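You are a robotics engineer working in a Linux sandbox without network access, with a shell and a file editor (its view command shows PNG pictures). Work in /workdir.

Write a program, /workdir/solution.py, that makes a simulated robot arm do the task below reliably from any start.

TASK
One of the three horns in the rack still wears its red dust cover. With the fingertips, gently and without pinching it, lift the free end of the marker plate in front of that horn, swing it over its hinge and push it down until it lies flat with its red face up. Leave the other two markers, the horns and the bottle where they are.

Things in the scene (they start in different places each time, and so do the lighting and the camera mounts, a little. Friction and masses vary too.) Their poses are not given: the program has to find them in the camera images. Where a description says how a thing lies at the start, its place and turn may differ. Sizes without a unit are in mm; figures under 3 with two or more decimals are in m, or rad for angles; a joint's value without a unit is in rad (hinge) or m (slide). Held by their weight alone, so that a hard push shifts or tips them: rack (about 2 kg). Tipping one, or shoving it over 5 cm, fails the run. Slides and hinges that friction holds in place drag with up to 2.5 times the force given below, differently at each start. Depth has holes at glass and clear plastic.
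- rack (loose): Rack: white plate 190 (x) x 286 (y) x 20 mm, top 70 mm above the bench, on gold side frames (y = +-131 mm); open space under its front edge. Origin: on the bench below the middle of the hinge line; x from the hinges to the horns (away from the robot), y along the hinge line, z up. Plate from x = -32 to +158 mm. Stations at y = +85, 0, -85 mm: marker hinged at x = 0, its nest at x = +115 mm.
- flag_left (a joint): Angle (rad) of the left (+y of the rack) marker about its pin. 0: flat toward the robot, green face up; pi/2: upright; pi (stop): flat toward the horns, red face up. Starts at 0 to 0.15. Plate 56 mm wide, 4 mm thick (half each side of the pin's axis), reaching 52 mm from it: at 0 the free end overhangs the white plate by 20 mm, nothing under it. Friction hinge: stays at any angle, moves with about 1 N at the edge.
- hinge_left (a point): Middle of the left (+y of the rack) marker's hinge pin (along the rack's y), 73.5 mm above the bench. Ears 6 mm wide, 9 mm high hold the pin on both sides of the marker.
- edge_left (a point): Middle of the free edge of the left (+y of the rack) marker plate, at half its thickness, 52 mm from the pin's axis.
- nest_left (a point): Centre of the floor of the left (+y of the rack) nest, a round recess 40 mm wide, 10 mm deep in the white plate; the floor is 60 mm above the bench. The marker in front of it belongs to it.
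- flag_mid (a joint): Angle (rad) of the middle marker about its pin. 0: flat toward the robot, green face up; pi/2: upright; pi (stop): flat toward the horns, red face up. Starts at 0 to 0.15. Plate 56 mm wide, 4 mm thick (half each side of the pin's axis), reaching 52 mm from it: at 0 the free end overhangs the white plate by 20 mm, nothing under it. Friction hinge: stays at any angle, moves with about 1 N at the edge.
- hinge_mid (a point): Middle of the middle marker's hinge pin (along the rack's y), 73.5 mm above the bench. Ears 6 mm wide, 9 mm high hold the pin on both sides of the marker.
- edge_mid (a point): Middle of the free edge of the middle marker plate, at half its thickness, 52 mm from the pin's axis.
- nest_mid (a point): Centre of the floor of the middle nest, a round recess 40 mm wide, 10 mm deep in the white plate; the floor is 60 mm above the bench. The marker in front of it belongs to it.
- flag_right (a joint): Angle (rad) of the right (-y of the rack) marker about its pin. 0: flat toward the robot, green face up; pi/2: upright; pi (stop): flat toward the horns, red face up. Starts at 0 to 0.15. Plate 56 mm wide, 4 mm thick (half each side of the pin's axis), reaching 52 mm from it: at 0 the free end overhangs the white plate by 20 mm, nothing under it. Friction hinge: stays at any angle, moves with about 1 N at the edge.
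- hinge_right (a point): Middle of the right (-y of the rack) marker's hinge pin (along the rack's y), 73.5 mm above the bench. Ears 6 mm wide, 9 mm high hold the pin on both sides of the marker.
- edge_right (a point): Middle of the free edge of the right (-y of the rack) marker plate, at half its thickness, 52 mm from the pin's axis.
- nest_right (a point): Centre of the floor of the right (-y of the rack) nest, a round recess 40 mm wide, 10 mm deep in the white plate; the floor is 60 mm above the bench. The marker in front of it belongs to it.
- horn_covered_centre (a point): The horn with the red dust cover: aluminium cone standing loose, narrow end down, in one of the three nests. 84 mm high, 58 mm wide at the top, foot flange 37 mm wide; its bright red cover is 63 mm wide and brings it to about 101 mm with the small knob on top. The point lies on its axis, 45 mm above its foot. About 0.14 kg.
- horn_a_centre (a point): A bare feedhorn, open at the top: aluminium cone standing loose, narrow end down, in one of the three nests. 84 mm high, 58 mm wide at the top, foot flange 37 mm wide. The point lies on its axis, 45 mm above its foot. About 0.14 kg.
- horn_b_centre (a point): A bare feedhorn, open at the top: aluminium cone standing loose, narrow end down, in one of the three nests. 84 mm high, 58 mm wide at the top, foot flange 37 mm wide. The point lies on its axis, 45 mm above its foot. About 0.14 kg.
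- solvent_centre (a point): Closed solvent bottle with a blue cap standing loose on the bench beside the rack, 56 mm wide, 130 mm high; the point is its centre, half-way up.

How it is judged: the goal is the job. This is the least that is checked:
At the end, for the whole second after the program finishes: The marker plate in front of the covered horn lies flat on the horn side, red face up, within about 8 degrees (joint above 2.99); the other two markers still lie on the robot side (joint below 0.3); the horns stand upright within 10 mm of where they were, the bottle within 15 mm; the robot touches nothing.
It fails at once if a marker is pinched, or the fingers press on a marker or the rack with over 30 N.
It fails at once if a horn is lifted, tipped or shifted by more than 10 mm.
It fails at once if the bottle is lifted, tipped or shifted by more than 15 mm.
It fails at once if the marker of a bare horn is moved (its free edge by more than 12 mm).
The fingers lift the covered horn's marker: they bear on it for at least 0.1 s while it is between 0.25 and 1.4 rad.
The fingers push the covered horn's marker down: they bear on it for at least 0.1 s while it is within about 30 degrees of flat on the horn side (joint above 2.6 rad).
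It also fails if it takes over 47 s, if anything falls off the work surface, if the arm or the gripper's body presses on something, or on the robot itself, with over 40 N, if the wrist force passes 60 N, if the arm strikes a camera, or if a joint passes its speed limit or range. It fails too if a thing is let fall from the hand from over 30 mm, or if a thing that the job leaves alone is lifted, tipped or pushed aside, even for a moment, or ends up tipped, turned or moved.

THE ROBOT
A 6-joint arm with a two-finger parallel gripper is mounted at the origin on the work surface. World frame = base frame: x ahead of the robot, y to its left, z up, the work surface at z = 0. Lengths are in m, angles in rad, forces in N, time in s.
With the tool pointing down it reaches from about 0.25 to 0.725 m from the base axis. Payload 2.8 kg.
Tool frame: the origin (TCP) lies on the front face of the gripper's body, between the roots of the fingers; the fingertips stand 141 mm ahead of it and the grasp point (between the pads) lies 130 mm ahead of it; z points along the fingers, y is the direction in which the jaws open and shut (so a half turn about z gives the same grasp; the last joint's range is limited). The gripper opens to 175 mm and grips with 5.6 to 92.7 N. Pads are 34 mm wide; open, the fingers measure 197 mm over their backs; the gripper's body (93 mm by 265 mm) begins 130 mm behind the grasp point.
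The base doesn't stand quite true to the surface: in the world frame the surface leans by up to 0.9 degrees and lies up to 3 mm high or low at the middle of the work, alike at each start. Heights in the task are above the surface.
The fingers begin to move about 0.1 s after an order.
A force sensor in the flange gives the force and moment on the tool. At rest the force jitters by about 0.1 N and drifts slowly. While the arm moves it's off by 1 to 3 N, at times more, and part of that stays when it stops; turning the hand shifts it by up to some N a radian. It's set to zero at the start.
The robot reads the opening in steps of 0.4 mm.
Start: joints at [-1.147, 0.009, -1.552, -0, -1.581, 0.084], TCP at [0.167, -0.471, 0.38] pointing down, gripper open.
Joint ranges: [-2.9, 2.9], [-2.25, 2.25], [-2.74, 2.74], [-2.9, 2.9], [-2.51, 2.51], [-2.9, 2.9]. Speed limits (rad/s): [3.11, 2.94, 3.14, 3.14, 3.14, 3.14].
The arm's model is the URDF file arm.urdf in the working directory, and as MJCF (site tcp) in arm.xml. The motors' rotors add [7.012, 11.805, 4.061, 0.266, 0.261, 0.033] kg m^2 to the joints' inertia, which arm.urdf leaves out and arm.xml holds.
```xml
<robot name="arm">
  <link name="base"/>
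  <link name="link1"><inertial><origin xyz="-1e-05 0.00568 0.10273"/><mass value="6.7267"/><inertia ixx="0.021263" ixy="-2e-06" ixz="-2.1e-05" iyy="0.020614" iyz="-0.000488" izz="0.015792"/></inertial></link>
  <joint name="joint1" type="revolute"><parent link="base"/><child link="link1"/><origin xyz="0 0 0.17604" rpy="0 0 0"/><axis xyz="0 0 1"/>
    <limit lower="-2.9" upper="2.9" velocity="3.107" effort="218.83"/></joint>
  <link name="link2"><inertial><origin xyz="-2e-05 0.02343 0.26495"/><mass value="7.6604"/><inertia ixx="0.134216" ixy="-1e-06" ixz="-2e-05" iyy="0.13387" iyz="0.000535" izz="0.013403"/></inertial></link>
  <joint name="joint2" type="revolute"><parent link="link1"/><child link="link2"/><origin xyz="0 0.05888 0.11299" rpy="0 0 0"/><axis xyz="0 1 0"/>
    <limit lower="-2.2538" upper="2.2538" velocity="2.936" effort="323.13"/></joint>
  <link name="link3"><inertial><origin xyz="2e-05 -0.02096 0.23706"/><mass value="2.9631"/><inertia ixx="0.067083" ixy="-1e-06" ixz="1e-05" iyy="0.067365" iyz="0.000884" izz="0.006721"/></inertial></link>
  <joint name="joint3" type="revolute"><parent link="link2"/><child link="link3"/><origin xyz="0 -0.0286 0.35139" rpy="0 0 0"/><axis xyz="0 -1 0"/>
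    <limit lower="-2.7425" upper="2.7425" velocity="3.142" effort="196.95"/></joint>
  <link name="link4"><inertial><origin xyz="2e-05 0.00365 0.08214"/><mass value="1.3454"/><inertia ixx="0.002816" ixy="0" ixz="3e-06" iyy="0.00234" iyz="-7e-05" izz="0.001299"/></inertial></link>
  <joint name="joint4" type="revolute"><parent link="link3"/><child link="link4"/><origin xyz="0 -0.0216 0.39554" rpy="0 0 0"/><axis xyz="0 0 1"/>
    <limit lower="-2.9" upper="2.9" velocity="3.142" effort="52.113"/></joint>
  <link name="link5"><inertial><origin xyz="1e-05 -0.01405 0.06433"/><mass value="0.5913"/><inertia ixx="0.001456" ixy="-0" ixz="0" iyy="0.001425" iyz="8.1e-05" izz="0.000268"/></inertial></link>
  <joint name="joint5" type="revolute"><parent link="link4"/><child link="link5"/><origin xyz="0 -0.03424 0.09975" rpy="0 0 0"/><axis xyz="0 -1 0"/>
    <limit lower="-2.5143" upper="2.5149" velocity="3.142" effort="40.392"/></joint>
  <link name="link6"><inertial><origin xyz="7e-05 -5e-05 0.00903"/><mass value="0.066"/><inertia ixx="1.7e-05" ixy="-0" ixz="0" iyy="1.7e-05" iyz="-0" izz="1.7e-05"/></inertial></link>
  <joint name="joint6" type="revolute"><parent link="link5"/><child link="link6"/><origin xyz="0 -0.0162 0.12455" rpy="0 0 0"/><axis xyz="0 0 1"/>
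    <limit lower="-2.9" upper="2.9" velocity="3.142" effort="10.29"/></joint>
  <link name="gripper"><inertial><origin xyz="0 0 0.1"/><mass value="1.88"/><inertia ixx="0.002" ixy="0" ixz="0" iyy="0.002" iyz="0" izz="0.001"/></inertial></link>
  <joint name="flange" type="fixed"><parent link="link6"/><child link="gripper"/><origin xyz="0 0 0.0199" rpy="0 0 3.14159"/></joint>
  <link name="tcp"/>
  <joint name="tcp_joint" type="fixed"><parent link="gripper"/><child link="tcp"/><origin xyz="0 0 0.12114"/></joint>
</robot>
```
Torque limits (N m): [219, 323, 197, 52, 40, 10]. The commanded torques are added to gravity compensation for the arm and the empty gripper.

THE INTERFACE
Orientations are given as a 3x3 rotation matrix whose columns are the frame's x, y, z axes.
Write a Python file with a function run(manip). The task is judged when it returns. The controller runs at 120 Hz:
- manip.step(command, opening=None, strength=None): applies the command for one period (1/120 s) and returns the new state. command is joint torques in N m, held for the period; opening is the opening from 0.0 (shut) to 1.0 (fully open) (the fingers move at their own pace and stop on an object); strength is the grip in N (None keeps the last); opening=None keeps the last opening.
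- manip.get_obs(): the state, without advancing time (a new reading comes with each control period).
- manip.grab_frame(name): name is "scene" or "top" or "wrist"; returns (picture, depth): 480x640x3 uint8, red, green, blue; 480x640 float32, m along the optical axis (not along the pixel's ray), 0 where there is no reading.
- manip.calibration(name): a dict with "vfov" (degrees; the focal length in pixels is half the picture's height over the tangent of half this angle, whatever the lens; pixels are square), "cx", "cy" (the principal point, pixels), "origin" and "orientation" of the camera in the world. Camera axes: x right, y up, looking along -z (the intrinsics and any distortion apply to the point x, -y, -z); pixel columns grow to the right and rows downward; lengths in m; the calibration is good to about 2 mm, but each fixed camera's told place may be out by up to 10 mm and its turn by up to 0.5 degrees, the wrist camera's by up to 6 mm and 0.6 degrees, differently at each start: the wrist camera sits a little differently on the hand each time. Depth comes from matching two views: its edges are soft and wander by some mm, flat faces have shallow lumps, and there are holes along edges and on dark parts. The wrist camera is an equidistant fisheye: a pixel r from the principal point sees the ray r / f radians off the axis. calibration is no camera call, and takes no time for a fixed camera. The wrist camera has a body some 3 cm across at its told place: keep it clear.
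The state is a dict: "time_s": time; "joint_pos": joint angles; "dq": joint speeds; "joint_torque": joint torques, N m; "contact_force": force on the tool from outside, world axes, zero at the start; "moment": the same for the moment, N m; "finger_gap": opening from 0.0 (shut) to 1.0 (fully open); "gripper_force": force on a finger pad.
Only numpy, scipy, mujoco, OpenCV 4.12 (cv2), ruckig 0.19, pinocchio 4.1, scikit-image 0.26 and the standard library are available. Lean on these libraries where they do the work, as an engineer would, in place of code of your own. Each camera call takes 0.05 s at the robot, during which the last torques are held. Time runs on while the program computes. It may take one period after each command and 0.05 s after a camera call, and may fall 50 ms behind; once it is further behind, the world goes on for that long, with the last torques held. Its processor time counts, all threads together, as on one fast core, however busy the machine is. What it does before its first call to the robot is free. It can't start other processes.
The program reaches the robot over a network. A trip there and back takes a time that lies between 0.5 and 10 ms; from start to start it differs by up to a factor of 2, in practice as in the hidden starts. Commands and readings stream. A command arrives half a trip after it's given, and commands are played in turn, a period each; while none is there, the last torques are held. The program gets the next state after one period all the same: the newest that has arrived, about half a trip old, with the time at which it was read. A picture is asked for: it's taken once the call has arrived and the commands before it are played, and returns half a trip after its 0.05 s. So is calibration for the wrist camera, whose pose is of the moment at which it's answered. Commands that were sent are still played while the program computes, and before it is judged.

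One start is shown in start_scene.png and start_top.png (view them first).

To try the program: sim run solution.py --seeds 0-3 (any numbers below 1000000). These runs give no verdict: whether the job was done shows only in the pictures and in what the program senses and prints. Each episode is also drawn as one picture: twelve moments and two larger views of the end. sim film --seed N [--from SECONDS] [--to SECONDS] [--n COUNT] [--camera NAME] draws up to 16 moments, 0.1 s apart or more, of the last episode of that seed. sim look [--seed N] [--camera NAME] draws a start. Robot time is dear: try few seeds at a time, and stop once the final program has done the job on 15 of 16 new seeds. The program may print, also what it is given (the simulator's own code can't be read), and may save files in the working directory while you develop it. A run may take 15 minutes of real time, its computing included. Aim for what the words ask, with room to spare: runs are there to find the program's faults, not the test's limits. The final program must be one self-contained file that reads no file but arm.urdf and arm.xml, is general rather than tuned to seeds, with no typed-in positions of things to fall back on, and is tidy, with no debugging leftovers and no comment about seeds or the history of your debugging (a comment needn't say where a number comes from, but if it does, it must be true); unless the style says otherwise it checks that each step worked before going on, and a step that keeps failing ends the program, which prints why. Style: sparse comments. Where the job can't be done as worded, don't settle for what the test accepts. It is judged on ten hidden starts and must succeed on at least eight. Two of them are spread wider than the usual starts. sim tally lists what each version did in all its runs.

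View /workdir/start_scene.png

View /workdir/start_top.png

```bash
cd /workdir; ls -la; cat arm.xml; sim --help; sim run --help; nproc
```

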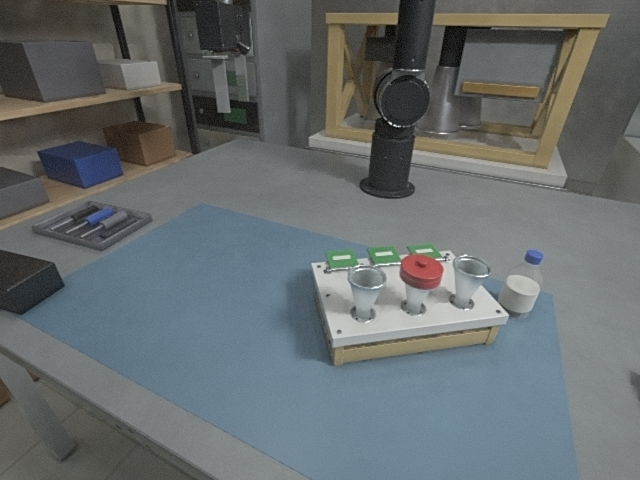

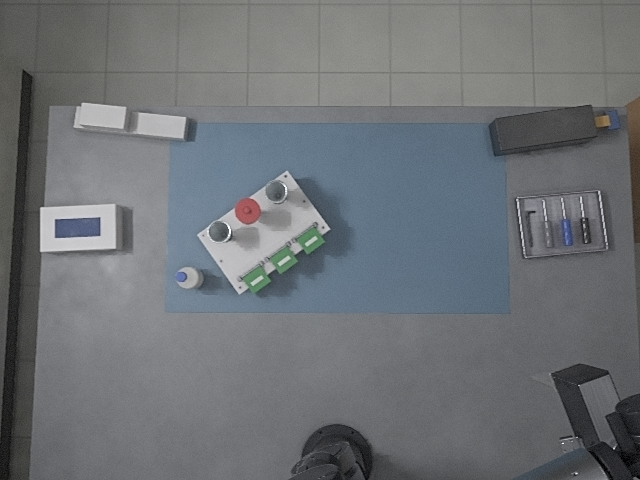

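```text
total 836
drwxr-xr-x  3 agent agent   4096 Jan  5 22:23 .
drwxr-xr-x 23 root  root    4096 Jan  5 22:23 ..
-rw-r--r--  1 agent agent   3052 Jan  1  1970 arm.urdf
-rw-r--r--  1 agent agent   2090 Jan  1  1970 arm.xml
drwxr-xr-x  2 agent agent   4096 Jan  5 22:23 pics
-rw-r--r--  1 agent agent 426842 Jan  1  1970 start_scene.png
-rw-r--r--  1 agent agent 403319 Jan  1  1970 start_top.png
<mujoco model="arm">
  <compiler angle="radian" eulerseq="XYZ"/>
  <worldbody>
    <body name="link1" pos="0 0 0.17604" euler="0 0 0">
      <joint name="joint1" axis="0 0 1" range="-2.9 2.9" armature="7.01"/>
      <inertial pos="-1e-05 0.00568 0.10273" mass="6.7267" fullinertia="0.021263 0.020614 0.015792 -2e-06 -2.1e-05 -0.000488"/>
      <body name="link2" pos="0 0.05888 0.11299" euler="0 0 0">
        <joint name="joint2" axis="0 1 0" range="-2.2538 2.2538" armature="11.8"/>
        <inertial pos="-2e-05 0.02343 0.26495" mass="7.6604" fullinertia="0.134216 0.13387 0.013403 -1e-06 -2e-05 0.000535"/>
        <body name="link3" pos="0 -0.0286 0.35139" euler="0 0 0">
          <joint name="joint3" axis="0 -1 0" range="-2.7425 2.7425" armature="4.06"/>
          <inertial pos="2e-05 -0.02096 0.23706" mass="2.9631" fullinertia="0.067083 0.067365 0.006721 -1e-06 1e-05 0.000884"/>
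          <body name="link4" pos="0 -0.0216 0.39554" euler="0 0 0">
            <joint name="joint4" axis="0 0 1" range="-2.9 2.9" armature="0.266"/>
            <inertial pos="2e-05 0.00365 0.08214" mass="1.3454" fullinertia="0.002816 0.00234 0.001299 0 3e-06 -7e-05"/>
            <body name="link5" pos="0 -0.03424 0.09975" euler="0 0 0">
              <joint name="joint5" axis="0 -1 0" range="-2.5143 2.5149" armature="0.261"/>
              <inertial pos="1e-05 -0.01405 0.06433" mass="0.5913" fullinertia="0.001456 0.001425 0.000268 -0 0 8.1e-05"/>
              <body name="link6" pos="0 -0.0162 0.12455" euler="0 0 0">
                <joint name="joint6" axis="0 0 1" range="-2.9 2.9" armature="0.0325"/>
                <inertial pos="7e-05 -5e-05 0.00903" mass="0.066" fullinertia="1.7e-05 1.7e-05 1.7e-05 -0 0 -0"/>
                <body name="gripper" pos="0 0 0.0199" euler="0 0 3.14159">
                  <inertial pos="0 0 0.100" mass="1.88" diaginertia="0.002 0.002 0.001"/>
                  <site name="tcp" pos="0 0 0.12114"/>
                </body>
              </body>
            </body>
          </body>
        </body>
      </body>
    </body>
  </worldbody>
</mujoco>usage: sim [-h] {run,look,film,tally} ...

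positional arguments:
  {run,look,film,tally}

options:
  -h, --help            show this help message and exit
usage: sim run [-h] [--seeds SEEDS] [--film] program

positional arguments:
  program

options:
  -h, --help     show this help message and exit
  --seeds SEEDS
  --film
4
```

```bash
cd /workdir; sim look --help; sim film --help; for s in 1 2 3 4 5 6; do sim look --seed $s --camera top; done; sim look --seed 1 --camera wrist; ls pics
cat > grab.py <<'E'
import numpy as np, pickle, time
def run(m):
    d={}
    for n in ['top','scene','wrist']:
        d[n]=(m.grab_frame(n),m.calibration(n)); print(n,d[n][1])
    d['top2']=(m.grab_frame('top'),m.calibration('top'))
    d['obs']=m.get_obs(); print(d['obs'])
    pickle.dump(d,open('data/g_%d.pkl'%(time.time()*1000),'wb'))
E
mkdir -p data; sim run grab.py --seeds 0-3; ls data
```

```text
usage: sim look [-h] [--seed SEED] [--camera CAMERA]

options:
  -h, --help       show this help message and exit
  --seed SEED
  --camera CAMERA
usage: sim film [-h] [--seed SEED] [--from START] [--to STOP] [--n N]
                [--camera CAMERA]

options:
  -h, --help       show this help message and exit
  --seed SEED
  --from START
  --to STOP
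  --n N
  --camera CAMERA
picture: /workdir/pics/look_1.png
picture: /workdir/pics/look_2.png
picture: /workdir/pics/look_3.png
picture: /workdir/pics/look_4.png
picture: /workdir/pics/look_5.png
picture: /workdir/pics/look_6.png
picture: /workdir/pics/look_7.png
look_1.png
look_2.png
look_3.png
look_4.png
look_5.png
look_6.png
look_7.png
seed 0: ran (1.53 s)
  peaks (forces smoothed over 0.04 s; joint_speed as a share of its limit): {'wrist_N': 0.02, 'joint_speed': 0.0}
  printed:
    top {'vfov': 48.12982279412603, 'cx': 320.0102961229003, 'cy': 245.40048311091604, 'origin': array([0.43706133, 0.02317365, 1.41909421]), 'orientation': array([[-1.01843741e-02,  9.95163006e-01, -9.77080854e-02],
           [-9.99948053e-01, -1.01758642e-02,  5.85432521e-04],
           [-4.11663418e-04,  9.77089720e-02,  9.95214945e-01]])}
    scene {'vfov': 69.59828480252537, 'cx': 319.190674301871, 'cy': 241.36838120228686, 'origin': array([1.05145143, 0.27411861, 0.45278514]), 'orientation': array([[-0.44033448, -0.49492773,  0.74910085],
           [ 0.89771496, -0.25627591,  0.35837203],
           [ 0.01460824,  0.8302826 ,  0.55715114]])}
    wrist {'vfov': 59.642355520648955, 'cx': 319.92077290434713, 'cy': 244.48991977800452, 'origin': array([ 0.17392571, -0.55697547,  0.47947166]), 'orientation': array([[-9.43277391e-01,  3.23136925e-01,  7.62252702e-02],
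           [-3.32005043e-01, -9.17632288e-01, -2.18457399e-01],
           [-6.44883224e-04, -2.31373100e-01,  9.72864879e-01]])}
    {'time_s': 0.2333, 'joint_pos': array([-1.14740575e+00,  8.91964609e-03, -1.55300145e+00,  1.10780123e-04,
           -1.58090157e+00,  8.36005055e-02]), 'dq': array([ 0.00168314, -0.00019696,  0.00077751, -0.00064712,  0.00114582,
            0.00055084]), 'joint_torque': array([ 4.61591334e-02, -2.57690363e+01,  2.55928457e+01, -1.21754667e+00,
            1.34572611e-02, -3.59596275e-02]), 'contact_force': array([-0.02576887, -0.04560263, -0.06759647]), 'moment': array([-0.00548578, -0.00017104, -0.00740444]), 'gripper_force': 0.0, 'finger_gap': 0.999931405053161}
seed 1: ran (1.53 s)
  peaks (forces smoothed over 0.04 s; joint_speed as a share of its limit): {'wrist_N': 0.02, 'joint_speed': 0.0}
  printed:
    top {'vfov': 48.12982279412603, 'cx': 320.0102961229003, 'cy': 245.40048311091604, 'origin': array([0.41469765, 0.03522769, 1.43710844]), 'orientation': array([[-0.01997503,  0.99416878, -0.10596899],
           [-0.99977049, -0.0206829 , -0.00558517],
           [-0.00774435,  0.10583311,  0.99435375]])}
    scene {'vfov': 69.59828480252537, 'cx': 319.190674301871, 'cy': 241.36838120228686, 'origin': array([1.05576483, 0.25394017, 0.41052567]), 'orientation': array([[-0.3924955 , -0.48396815,  0.78212666],
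           [ 0.91966945, -0.21803412,  0.32660254],
           [ 0.01246507,  0.84748802,  0.53066814]])}
    wrist {'vfov': 59.642355520648955, 'cx': 319.92077290434713, 'cy': 244.48991977800452, 'origin': array([ 0.1739303 , -0.55697446,  0.47946588]), 'orientation': array([[-9.43277391e-01,  3.23136925e-01,  7.62252702e-02],
           [-3.32005043e-01, -9.17632288e-01, -2.18457399e-01],
           [-6.44883224e-04, -2.31373100e-01,  9.72864879e-01]])}
    {'time_s': 0.2333, 'joint_pos': array([-1.14740146e+00,  8.91624189e-03, -1.55299525e+00,  1.08694012e-04,
           -1.58089722e+00,  8.36010658e-02]), 'dq': array([-0.00046424,  0.00157012, -0.00059469, -0.0019292 ,  0.0006672 ,
           -0.00060465]), 'joint_torque': array([  0.16068044, -25.73842209,  25.51716336,  -1.17949618,
             0.04696235,   0.04861816]), 'contact_force': array([ 0.00727179, -0.12526765,  0.0474973 ]), 'moment': array([-0.0069676 , -0.01441873, -0.00464079]), 'gripper_force': 0.0, 'finger_gap': 0.999931405053161}
seed 2: ran (1.54 s)
  peaks (forces smoothed over 0.04 s; joint_speed as a share of its limit): {'wrist_N': 0.02, 'joint_speed': 0.0}
  printed:
    top {'vfov': 48.12982279412603, 'cx': 320.0102961229003, 'cy': 245.40048311091604, 'origin': array([0.42968222, 0.05025462, 1.44683611]), 'orientation': array([[ 0.01401366,  0.99443765, -0.10439046],
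           [-0.999702  ,  0.0160213 ,  0.01841835],
           [ 0.01998838,  0.10410124,  0.99436583]])}
    scene {'vfov': 69.59828480252537, 'cx': 319.190674301871, 'cy': 241.36838120228686, 'origin': array([1.06938709, 0.28352734, 0.4345138 ]), 'orientation': array([[-0.45036135, -0.48782776,  0.74779591],
           [ 0.89273844, -0.23301278,  0.38564638],
           [-0.013883  ,  0.84126638,  0.54044255]])}
    wrist {'vfov': 59.642355520648955, 'cx': 319.92077290434713, 'cy': 244.48991977800452, 'origin': array([ 0.17393682, -0.55697735,  0.47945945]), 'orientation': array([[-9.43277391e-01,  3.23136925e-01,  7.62252702e-02],
           [-3.32005043e-01, -9.17632288e-01, -2.18457399e-01],
           [-6.44883224e-04, -2.31373100e-01,  9.72864879e-01]])}
    {'time_s': 0.2417, 'joint_pos': array([-1.14740448e+00,  8.91862344e-03, -1.55300012e+00,  1.14263394e-04,
           -1.58089942e+00,  8.36000143e-02]), 'dq': array([ 0.00066391,  0.00077227, -0.00095657,  0.00035737, -0.00099482,
            0.00073352]), 'joint_torque': array([ 4.46171744e-03, -2.58205793e+01,  2.55519016e+01, -1.25279395e+00,
           -3.23249029e-02,  1.38370790e-02]), 'contact_force': array([ 0.10256035, -0.0148843 , -0.00277504]), 'moment': array([ 0.00422556, -0.0018453 ,  0.0037966 ]), 'gripper_force': 0.0, 'finger_gap': 0.999931405053161}
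seed 3: ran (1.53 s)
  peaks (forces smoothed over 0.04 s; joint_speed as a share of its limit): {'wrist_N': 0.02, 'joint_speed': 0.0}
  printed:
    top {'vfov': 48.12982279412603, 'cx': 320.0102961229003, 'cy': 245.40048311091604, 'origin': array([0.44224661, 0.03370535, 1.44681376]), 'orientation': array([[ 0.02348753,  0.99681166, -0.07625515],
           [-0.99970753,  0.02297913, -0.00753786],
           [-0.00576155,  0.07640989,  0.99705984]])}
    scene {'vfov': 69.59828480252537, 'cx': 319.190674301871, 'cy': 241.36838120228686, 'origin': array([1.06992019, 0.26898752, 0.43605257]), 'orientation': array([[-0.43182967, -0.4949712 ,  0.75400706],
           [ 0.90194243, -0.23252976,  0.36390901],
           [-0.0047954 ,  0.83721766,  0.54684878]])}
    wrist {'vfov': 59.642355520648955, 'cx': 319.92077290434713, 'cy': 244.48991977800452, 'origin': array([ 0.17392939, -0.55697755,  0.47946814]), 'orientation': array([[-9.43277391e-01,  3.23136925e-01,  7.62252702e-02],
           [-3.32005043e-01, -9.17632288e-01, -2.18457399e-01],
           [-6.44883224e-04, -2.31373100e-01,  9.72864879e-01]])}
    {'time_s': 0.2333, 'joint_pos': array([-1.14739960e+00,  8.91788872e-03, -1.55299612e+00,  1.09109525e-04,
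           -1.58090731e+00,  8.35998595e-02]), 'dq': array([ 0.00161946,  0.00016202,  0.00024712,  0.00078859, -0.00109878,
            0.00018486]), 'joint_torque': array([ 4.25559977e-02, -2.57484702e+01,  2.56124076e+01, -1.09629947e+00,
           -8.89669325e-03,  4.52401624e-02]), 'contact_force': array([-0.00014198, -0.0761453 , -0.05624947]), 'moment': array([-0.00182609,  0.00269081,  0.001935  ]), 'gripper_force': 0.0, 'finger_gap': 0.999931405053161}
4 run
g_1799187854578.pkl
g_1799187854596.pkl
g_1799187854618.pkl
g_1799187856114.pkl
```

```bash
cd /workdir; python -c "
import cv2,numpy as np
I=[cv2.resize(cv2.imread(f'pics/look_{i}.png'),(640,480)) for i in range(1,7)]
cv2.imwrite('m.png',np.vstack([np.hstack(I[:3]),np.hstack(I[3:])]))"
```

View /workdir/m.png

View /workdir/pics/look_7.png

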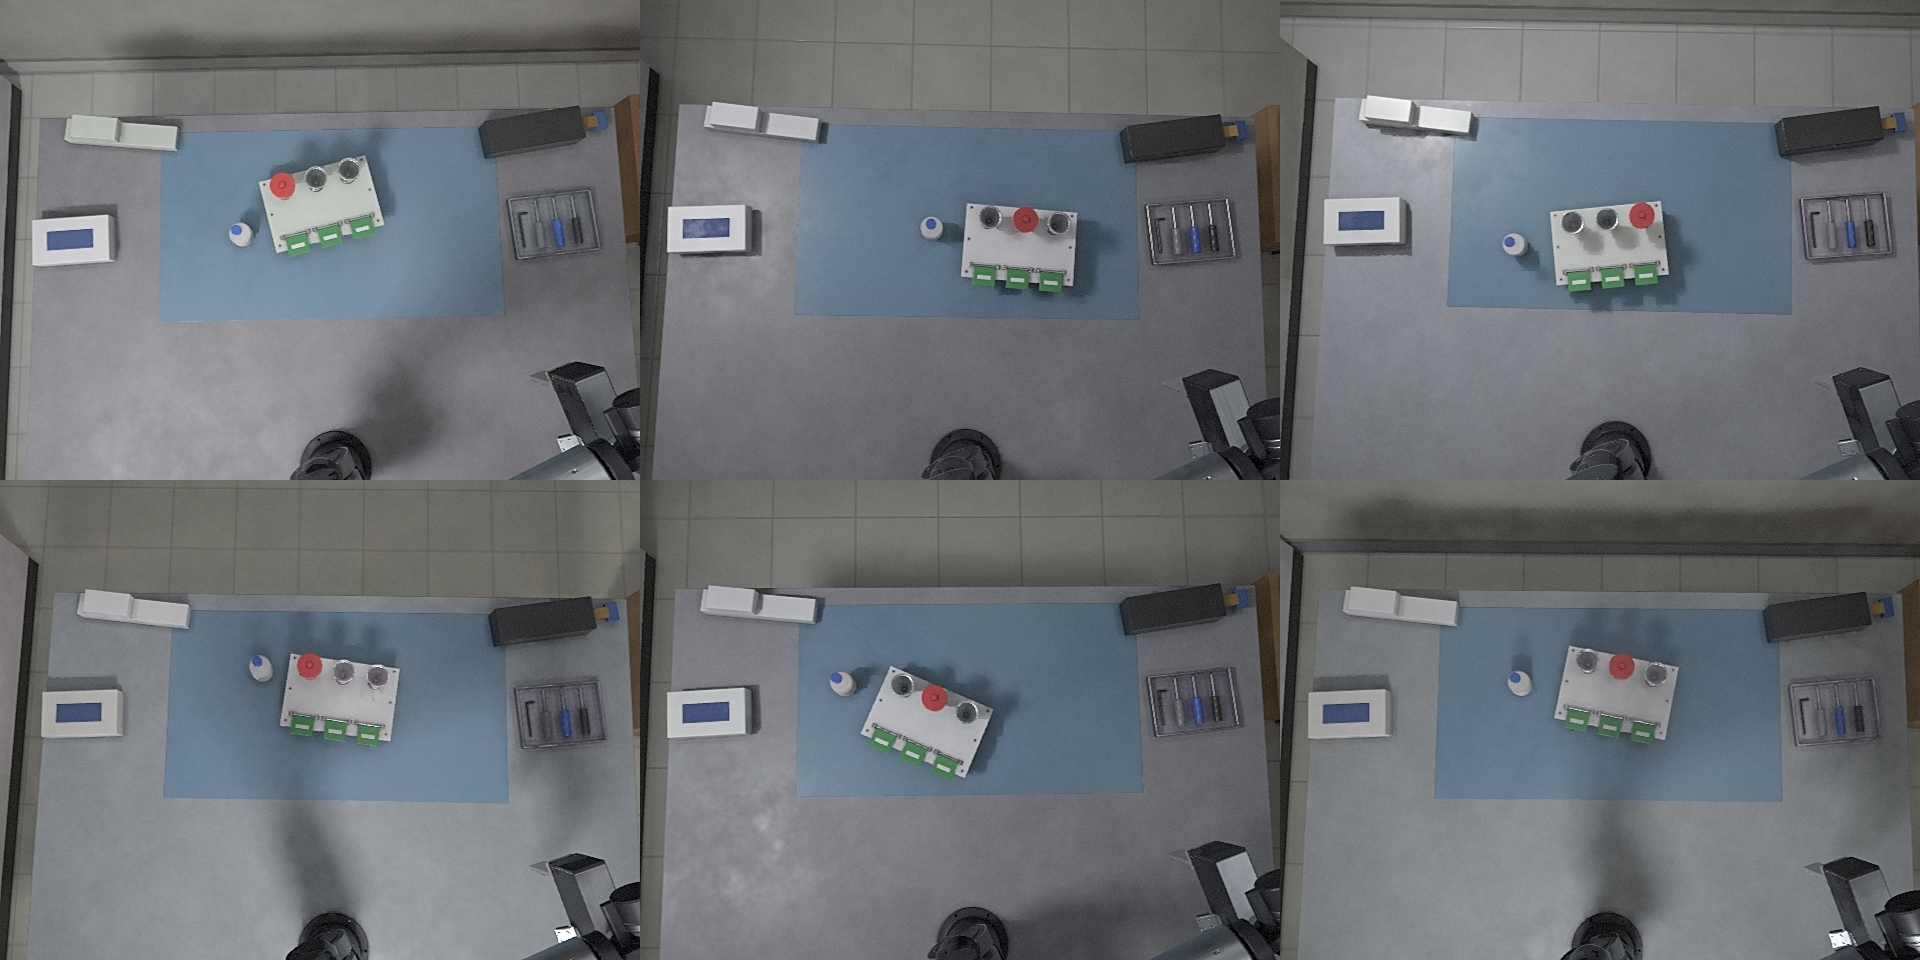

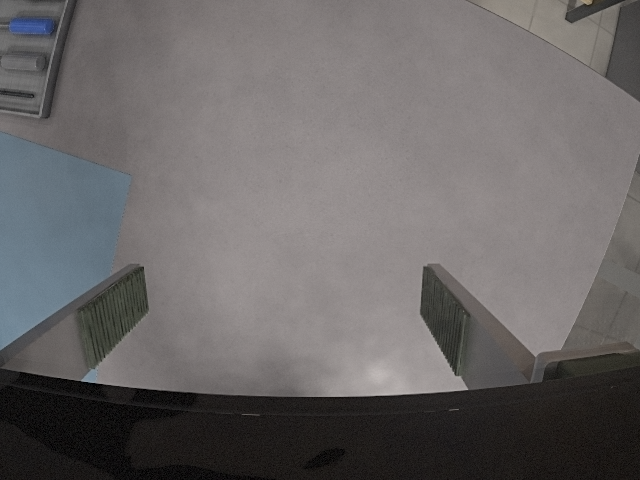

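```bash
cd /workdir; cat > base.py <<'E'
"""Turn over the marker in front of the covered horn with the shut fingertips."""
import cv2
import mujoco
import numpy as np
from scipy.interpolate import CubicSpline
from scipy.ndimage import map_coordinates
from scipy.optimize import least_squares
from scipy.spatial.transform import Rotation

cv2.setNumThreads(1)
DT = 1 / 120
STATIONS = np.array([0.085, 0.0, -0.085])
PIN_Z = 0.0735
TIP = 0.141

class Failure(Exception):
    pass

def rot(axis, angle):
    return Rotation.from_euler(axis, angle).as_matrix()

class Arm:
    KP, KD, KI = 400.0, 32.0, 1500.0
    FRICTION = np.zeros(6)
    def __init__(self, manip):
        self.model = mujoco.MjModel.from_xml_path("arm.xml")
        self.data = mujoco.MjData(self.model)
        self.manip = manip
        self.log=[]
        if manip is None: return
        self.obs = manip.get_obs()
        self.q = np.array(self.obs["joint_pos"])
        self.integral = np.zeros(6)
        self.opening=1.0

    def fk(self, q):
        self.data.qpos[:] = q
        mujoco.mj_kinematics(self.model, self.data)
        R = self.data.site_xmat[0].reshape(3, 3).copy()
        return self.data.site_xpos[0] + TIP * R[:, 2], R

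    def ik(self, p, R, q):
        q = q.copy()
        J = np.zeros((6, 6))
        for _ in range(60):
            here, turn = self.fk(q)
            err = np.r_[p - here, cv2.Rodrigues(R @ turn.T)[0].ravel()]
            if np.abs(err).max() < 2e-5:
                return q
            mujoco.mj_comPos(self.model, self.data)
            mujoco.mj_jac(self.model, self.data, J[:3], J[3:], here, self.model.site_bodyid[0])
            step = J.T @ np.linalg.solve(J @ J.T + 1e-6 * np.eye(6), err)
            q += step * min(1.0, 0.3 / np.abs(step).max())
        raise Failure("pose out of reach")

    def step(self, q, dq=np.zeros(6), ddq=np.zeros(6)):
        e = q - self.obs["joint_pos"]
        self.integral = np.clip(self.integral + e * DT, -0.01, 0.01)
        self.data.qpos[:], self.data.qvel[:] = q, dq
        self.data.qacc[:] = ddq + self.KP * e + self.KD * (dq - self.obs["dq"]) + self.KI * self.integral
        self.model.opt.gravity[:]=0
        self.model.opt.disableflags |= mujoco.mjtDisableBit.mjDSBL_CONSTRAINT
        mujoco.mj_inverse(self.model, self.data)
        tau = self.data.qfrc_inverse + self.FRICTION*np.tanh(dq/0.01)
        o=self.obs
        self.log.append(np.r_[o['time_s'],q,dq,ddq,o['joint_pos'],o['dq'],tau,o['contact_force'],o['finger_gap'],o['gripper_force'],o['joint_torque']])
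        self.q = q
        self.obs = self.manip.step(tau, self.opening, 5.6)

    def hold(self, T):
        for _ in range(round(T/DT)): self.step(self.q)

    def move(self, q1, speed=1.0):
        q0=self.q; d=q1-q0
        T=max(0.8,1.875*np.abs(d/np.array([1,1,1,1.3,1.3,2])).max()/speed)
        n=round(T/DT)
        for u in np.arange(1,n+1)/n:
            self.step(q0+d*(10*u**3-15*u**4+6*u**5), d*30*u*u*(1-u)**2/T, d*60*u*(1-u)*(1-2*u)/T**2)

def colour_masks(rgb):
    h, s, v = cv2.split(cv2.cvtColor(cv2.GaussianBlur(rgb, (3, 3), 0), cv2.COLOR_RGB2HSV))
    green = (h > 45) & (h < 85) & (s > 80) & (v > 35)
    red = ((h < 8) | (h > 170)) & (s > 120) & (v > 50)
    return green, red

def blobs(mask, cal, z, lo, hi):
    f = 240/np.tan(np.radians(cal['vfov'])/2)
    out=[]
    for c in cv2.findContours(mask.astype(np.uint8), cv2.RETR_EXTERNAL, cv2.CHAIN_APPROX_SIMPLE)[0]:
        uv=cv2.convexHull(c)[:,0].astype(float)
        r=np.c_[(uv[:,0]-cal['cx'])/f,-(uv[:,1]-cal['cy'])/f,-np.ones(len(uv))]@cal['orientation'].T
        P=cal['origin']+r*((z-cal['origin'][2])/r[:,2:])
        m=cv2.moments((P[:,:2]*1000).astype(np.float32))
        if lo<m['m00']<hi: out.append([m['m10']/m['m00']/1000,m['m01']/m['m00']/1000,m['m00']])
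    return np.array(out)

def coarse(rgb,cal):
    g,r=colour_masks(rgb)
    G=blobs(g,cal,.077,1000,4500); Rd=blobs(r,cal,.15,1800,5000)
    c=G[:,:2].mean(0); y=np.linalg.svd(G[:,:2]-c)[2][0]; x=np.array([y[1],-y[0]])
    if (Rd[0,:2]-c)@x<0: x=-x;y=-y
    o=c+x*.028
    return o,np.arctan2(x[1],x[0]),((Rd[0,:2]-o)@x,(Rd[0,:2]-o)@y),G[:,2],Rd[:,2]
E
cat > t.py <<'E'
from base import *
import pickle,glob
np.set_printoptions(precision=4,suppress=True)
a=Arm(None)
for f in sorted(glob.glob('data/g_*')):
    d=pickle.load(open(f,'rb')); print(coarse(d['top'][0][0],d['top'][1]))
q=d['obs']['joint_pos'];p,R=a.fk(q);print(p,R)
c=d['wrist'][1];print(R.T@(c['origin']-p),R.T@c['orientation'])
for r in [.30,.33,.36,.4,.45,.5]:
  for yaw in [0,.7,-.7]:
    for al in [20,25,30,35]:
        try: print(r,yaw,al,a.ik(np.array([r,0,.03]),rot('z',yaw)@rot('y',np.pi-np.radians(al)),np.array([0,0,-2,0,-1.,0])))
        except Failure: print('x')
rgb,D=d['wrist'][0]
cv2.imwrite('m.png',np.hstack([rgb[...,::-1],cv2.applyColorMap(np.clip(D*500,0,255).astype(np.uint8),cv2.COLORMAP_JET)]))
E
python t.py
```

View /workdir/m.png

```text
(array([0.6109, 0.024 ]), np.float64(0.2385981909749759), (np.float64(0.11399345716787698), np.float64(0.08365005756248314)), array([2058.7889, 1912.8159]), array([2320.5538]))
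(array([0.4866, 0.0126]), np.float64(0.12970390633378112), (np.float64(0.12133321895101733), np.float64(-0.08453165449777401)), array([1205.4652, 2182.4113, 2365.1878]), array([2237.8267]))
(array([ 0.5163, -0.1247]), np.float64(-0.07260795927325722), (np.float64(0.11660893861776171), np.float64(0.0013362510367152408)), array([2410.9219, 2516.2463, 2404.4618]), array([2341.6148]))
(array([ 0.5475, -0.0012]), np.float64(-0.18503097664577609), (np.float64(0.11541540825829155), np.float64(-0.0014669150686101745)), array([1974.8413, 2128.4811, 2079.0632]), array([2341.1021]))
[ 0.1665 -0.4711  0.2382] [[ 0.3333 -0.9428 -0.0004]
 [-0.9428 -0.3333  0.0012]
 [-0.0012 -0.     -1.    ]]
[ 0.0832  0.0217 -0.2414] [[-0.0014  0.9731  0.2302]
 [ 1.      0.0012  0.0009]
 [ 0.0006  0.2302 -0.9731]]
0.3 0 20 [ 0.2611 -1.3034 -2.8226 -0.0921 -1.2855  3.4136]
0.3 0 25 [ 0.328  -1.7109 -2.9698 -0.1373 -1.4679  3.4549]
x
x
0.3 0.7 20 [-0.2471 -0.9081 -2.6379  0.3004 -1.2175  2.1175]
0.3 0.7 25 [-0.3934 -0.9675 -2.6803  0.4074 -1.2445  1.952 ]
0.3 0.7 30 [-0.5552 -0.9914 -2.7134  0.5186 -1.283   1.7708]
0.3 0.7 35 [-0.7227 -0.9685 -2.7346  0.6245 -1.3264  1.5783]
0.3 -0.7 20 [ 0.6154 -0.9076 -2.703  -0.3535 -1.2729 -1.7339]
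0.3 -0.7 25 [ 0.7644 -0.9669 -2.7645 -0.4486 -1.3206 -1.5695]
0.3 -0.7 30 [ 0.9153 -0.9911 -2.8155 -0.5344 -1.3738 -1.4041]
0.3 -0.7 35 [ 1.0606 -0.9689 -2.8522 -0.606  -1.4214 -1.2376]
0.33 0 20 [ 0.2196 -1.0601 -2.7378 -0.0827 -1.1239  3.3841]
0.33 0 25 [ 0.2648 -1.3375 -2.8634 -0.1192 -1.1952  3.4265]
0.33 0 30 [ 0.3302 -1.8467 -3.0431 -0.1641 -1.447   3.4506]
x
0.33 0.7 20 [-0.2166 -0.7492 -2.5638  0.3051 -1.1276  2.121 ]
0.33 0.7 25 [-0.3428 -0.8033 -2.608   0.4134 -1.1404  1.9616]
0.33 0.7 30 [-0.4831 -0.8292 -2.644   0.5274 -1.1674  1.7866]
0.33 0.7 35 [-0.6313 -0.8182 -2.6698  0.6394 -1.205   1.6006]
0.33 -0.7 20 [ 0.5416 -0.7489 -2.63   -0.3595 -1.1678 -1.7731]
0.33 -0.7 25 [ 0.6698 -0.8029 -2.6939 -0.461  -1.1967 -1.6124]
0.33 -0.7 30 [ 0.801  -0.8289 -2.7487 -0.5565 -1.2356 -1.4496]
0.33 -0.7 35 [ 0.93   -0.8182 -2.7913 -0.6412 -1.2771 -1.2857]
0.36 0 20 [ 0.1895 -0.8629 -2.656  -0.0763 -1.0065  3.3608]
0.36 0 25 [ 0.2221 -1.0699 -2.7718 -0.1098 -1.0155  3.4016]
0.36 0 30 [ 0.2661 -1.3618 -2.9069 -0.1486 -1.0928  3.4421]
x
0.36 0.7 20 [-0.1927 -0.6093 -2.4887  0.3105 -1.0589  2.1236]
0.36 0.7 25 [-0.3034 -0.6584 -2.5344  0.4209 -1.0599  1.9682]
0.36 0.7 30 [-0.4265 -0.6841 -2.5725  0.5386 -1.0763  1.7971]
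0.36 0.7 35 [-0.558  -0.6796 -2.6016  0.6564 -1.1068  1.6148]
0.36 -0.7 20 [ 0.4829 -0.6092 -2.5561 -0.3658 -1.0866 -1.8045]
0.36 -0.7 25 [ 0.594  -0.6582 -2.6222 -0.4738 -1.0996 -1.6459]
0.36 -0.7 30 [ 0.7082 -0.6838 -2.6801 -0.5786 -1.125  -1.4835]
0.36 -0.7 35 [ 0.8216 -0.6795 -2.7272 -0.6756 -1.1582 -1.3198]
0.4 0 20 [ 0.1603 -0.6481 -2.5488 -0.0699 -0.8972  3.336 ]
0.4 0 25 [ 0.1829 -0.8002 -2.658  -0.1019 -0.8564  3.3746]
0.4 0 30 [ 0.2113 -0.9832 -2.7751 -0.1412 -0.8407  3.4198]
0.4 0 35 [ 0.2478 -1.2368 -2.9093 -0.1834 -0.881   3.4635]
0.4 0.7 20 [-0.1679 -0.4458 -2.3871  0.3169 -0.9928  2.1272]
0.4 0.7 25 [-0.2627 -0.4895 -2.4345  0.4305 -0.9811  1.9758]
0.4 0.7 30 [-0.368  -0.5138 -2.4749  0.5533 -0.9857  1.8078]
0.4 0.7 35 [-0.4813 -0.514  -2.5073  0.6788 -1.0068  1.6283]
0.4 -0.7 20 [ 0.4212 -0.4457 -2.4558 -0.373  -1.0072 -1.8392]
0.4 -0.7 25 [ 0.5147 -0.4893 -2.5246 -0.4891 -1.003  -1.6815]
0.4 -0.7 30 [ 0.6102 -0.5136 -2.586  -0.6058 -1.013  -1.518 ]
0.4 -0.7 35 [ 0.7054 -0.5138 -2.6378 -0.7182 -1.0347 -1.352 ]
0.45 0 20 [ 0.1344 -0.4304 -2.4151 -0.0632 -0.8117  3.3115]
0.45 0 25 [ 0.1499 -0.544  -2.5207 -0.0942 -0.7351  3.3476]
0.45 0 30 [ 0.1682 -0.6654 -2.6291 -0.1361 -0.6648  3.3949]
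0.45 0 35 [ 0.1895 -0.8002 -2.7422 -0.1909 -0.6058  3.4551]
0.45 0.7 20 [-0.1445 -0.2683 -2.2574  0.322  -0.9406  2.1339]
0.45 0.7 25 [-0.2246 -0.3073 -2.307   0.4391 -0.9168  1.9866]
0.45 0.7 30 [-0.3132 -0.3302 -2.3498  0.5676 -0.9095  1.8217]
0.45 0.7 35 [-0.4089 -0.3336 -2.3854  0.7013 -0.9203  1.6441]
0.45 -0.7 20 [ 0.3628 -0.2683 -2.3271 -0.3783 -0.9428 -1.8763]
0.45 -0.7 25 [ 0.4399 -0.3073 -2.3991 -0.5028 -0.922  -1.7193]
0.45 -0.7 30 [ 0.5179 -0.3302 -2.4644 -0.6327 -0.9164 -1.5532]
0.45 -0.7 35 [ 0.5949 -0.3336 -2.521  -0.7623 -0.9258 -1.3824]
0.5 0 20 [ 0.1157 -0.2485 -2.2799 -0.0571 -0.7641  3.2917]
0.5 0 25 [ 0.127  -0.3406 -2.3844 -0.0867 -0.6664  3.325 ]
0.5 0 30 [ 0.1398 -0.4313 -2.4893 -0.1299 -0.568   3.3725]
0.5 0 35 [ 0.1535 -0.5201 -2.5956 -0.1955 -0.4685  3.4425]
0.5 0.7 20 [-0.1267 -0.1116 -2.124   0.3235 -0.9134  2.1439]
0.5 0.7 25 [-0.1957 -0.1479 -2.1761  0.4424 -0.88    2.0012]
0.5 0.7 30 [-0.2718 -0.1702 -2.2215  0.5747 -0.8629  1.8398]
0.5 0.7 35 [-0.354  -0.176  -2.2599  0.7148 -0.8645  1.6643]
0.5 -0.7 20 [ 0.3185 -0.1116 -2.1939 -0.3788 -0.9066 -1.9107]
0.5 -0.7 25 [ 0.3838 -0.1479 -2.2691 -0.5092 -0.8729 -1.7552]
0.5 -0.7 30 [ 0.4489 -0.1703 -2.3381 -0.6491 -0.855  -1.587 ]
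0.5 -0.7 35 [ 0.5123 -0.176  -2.3987 -0.7929 -0.854  -1.4116]
```

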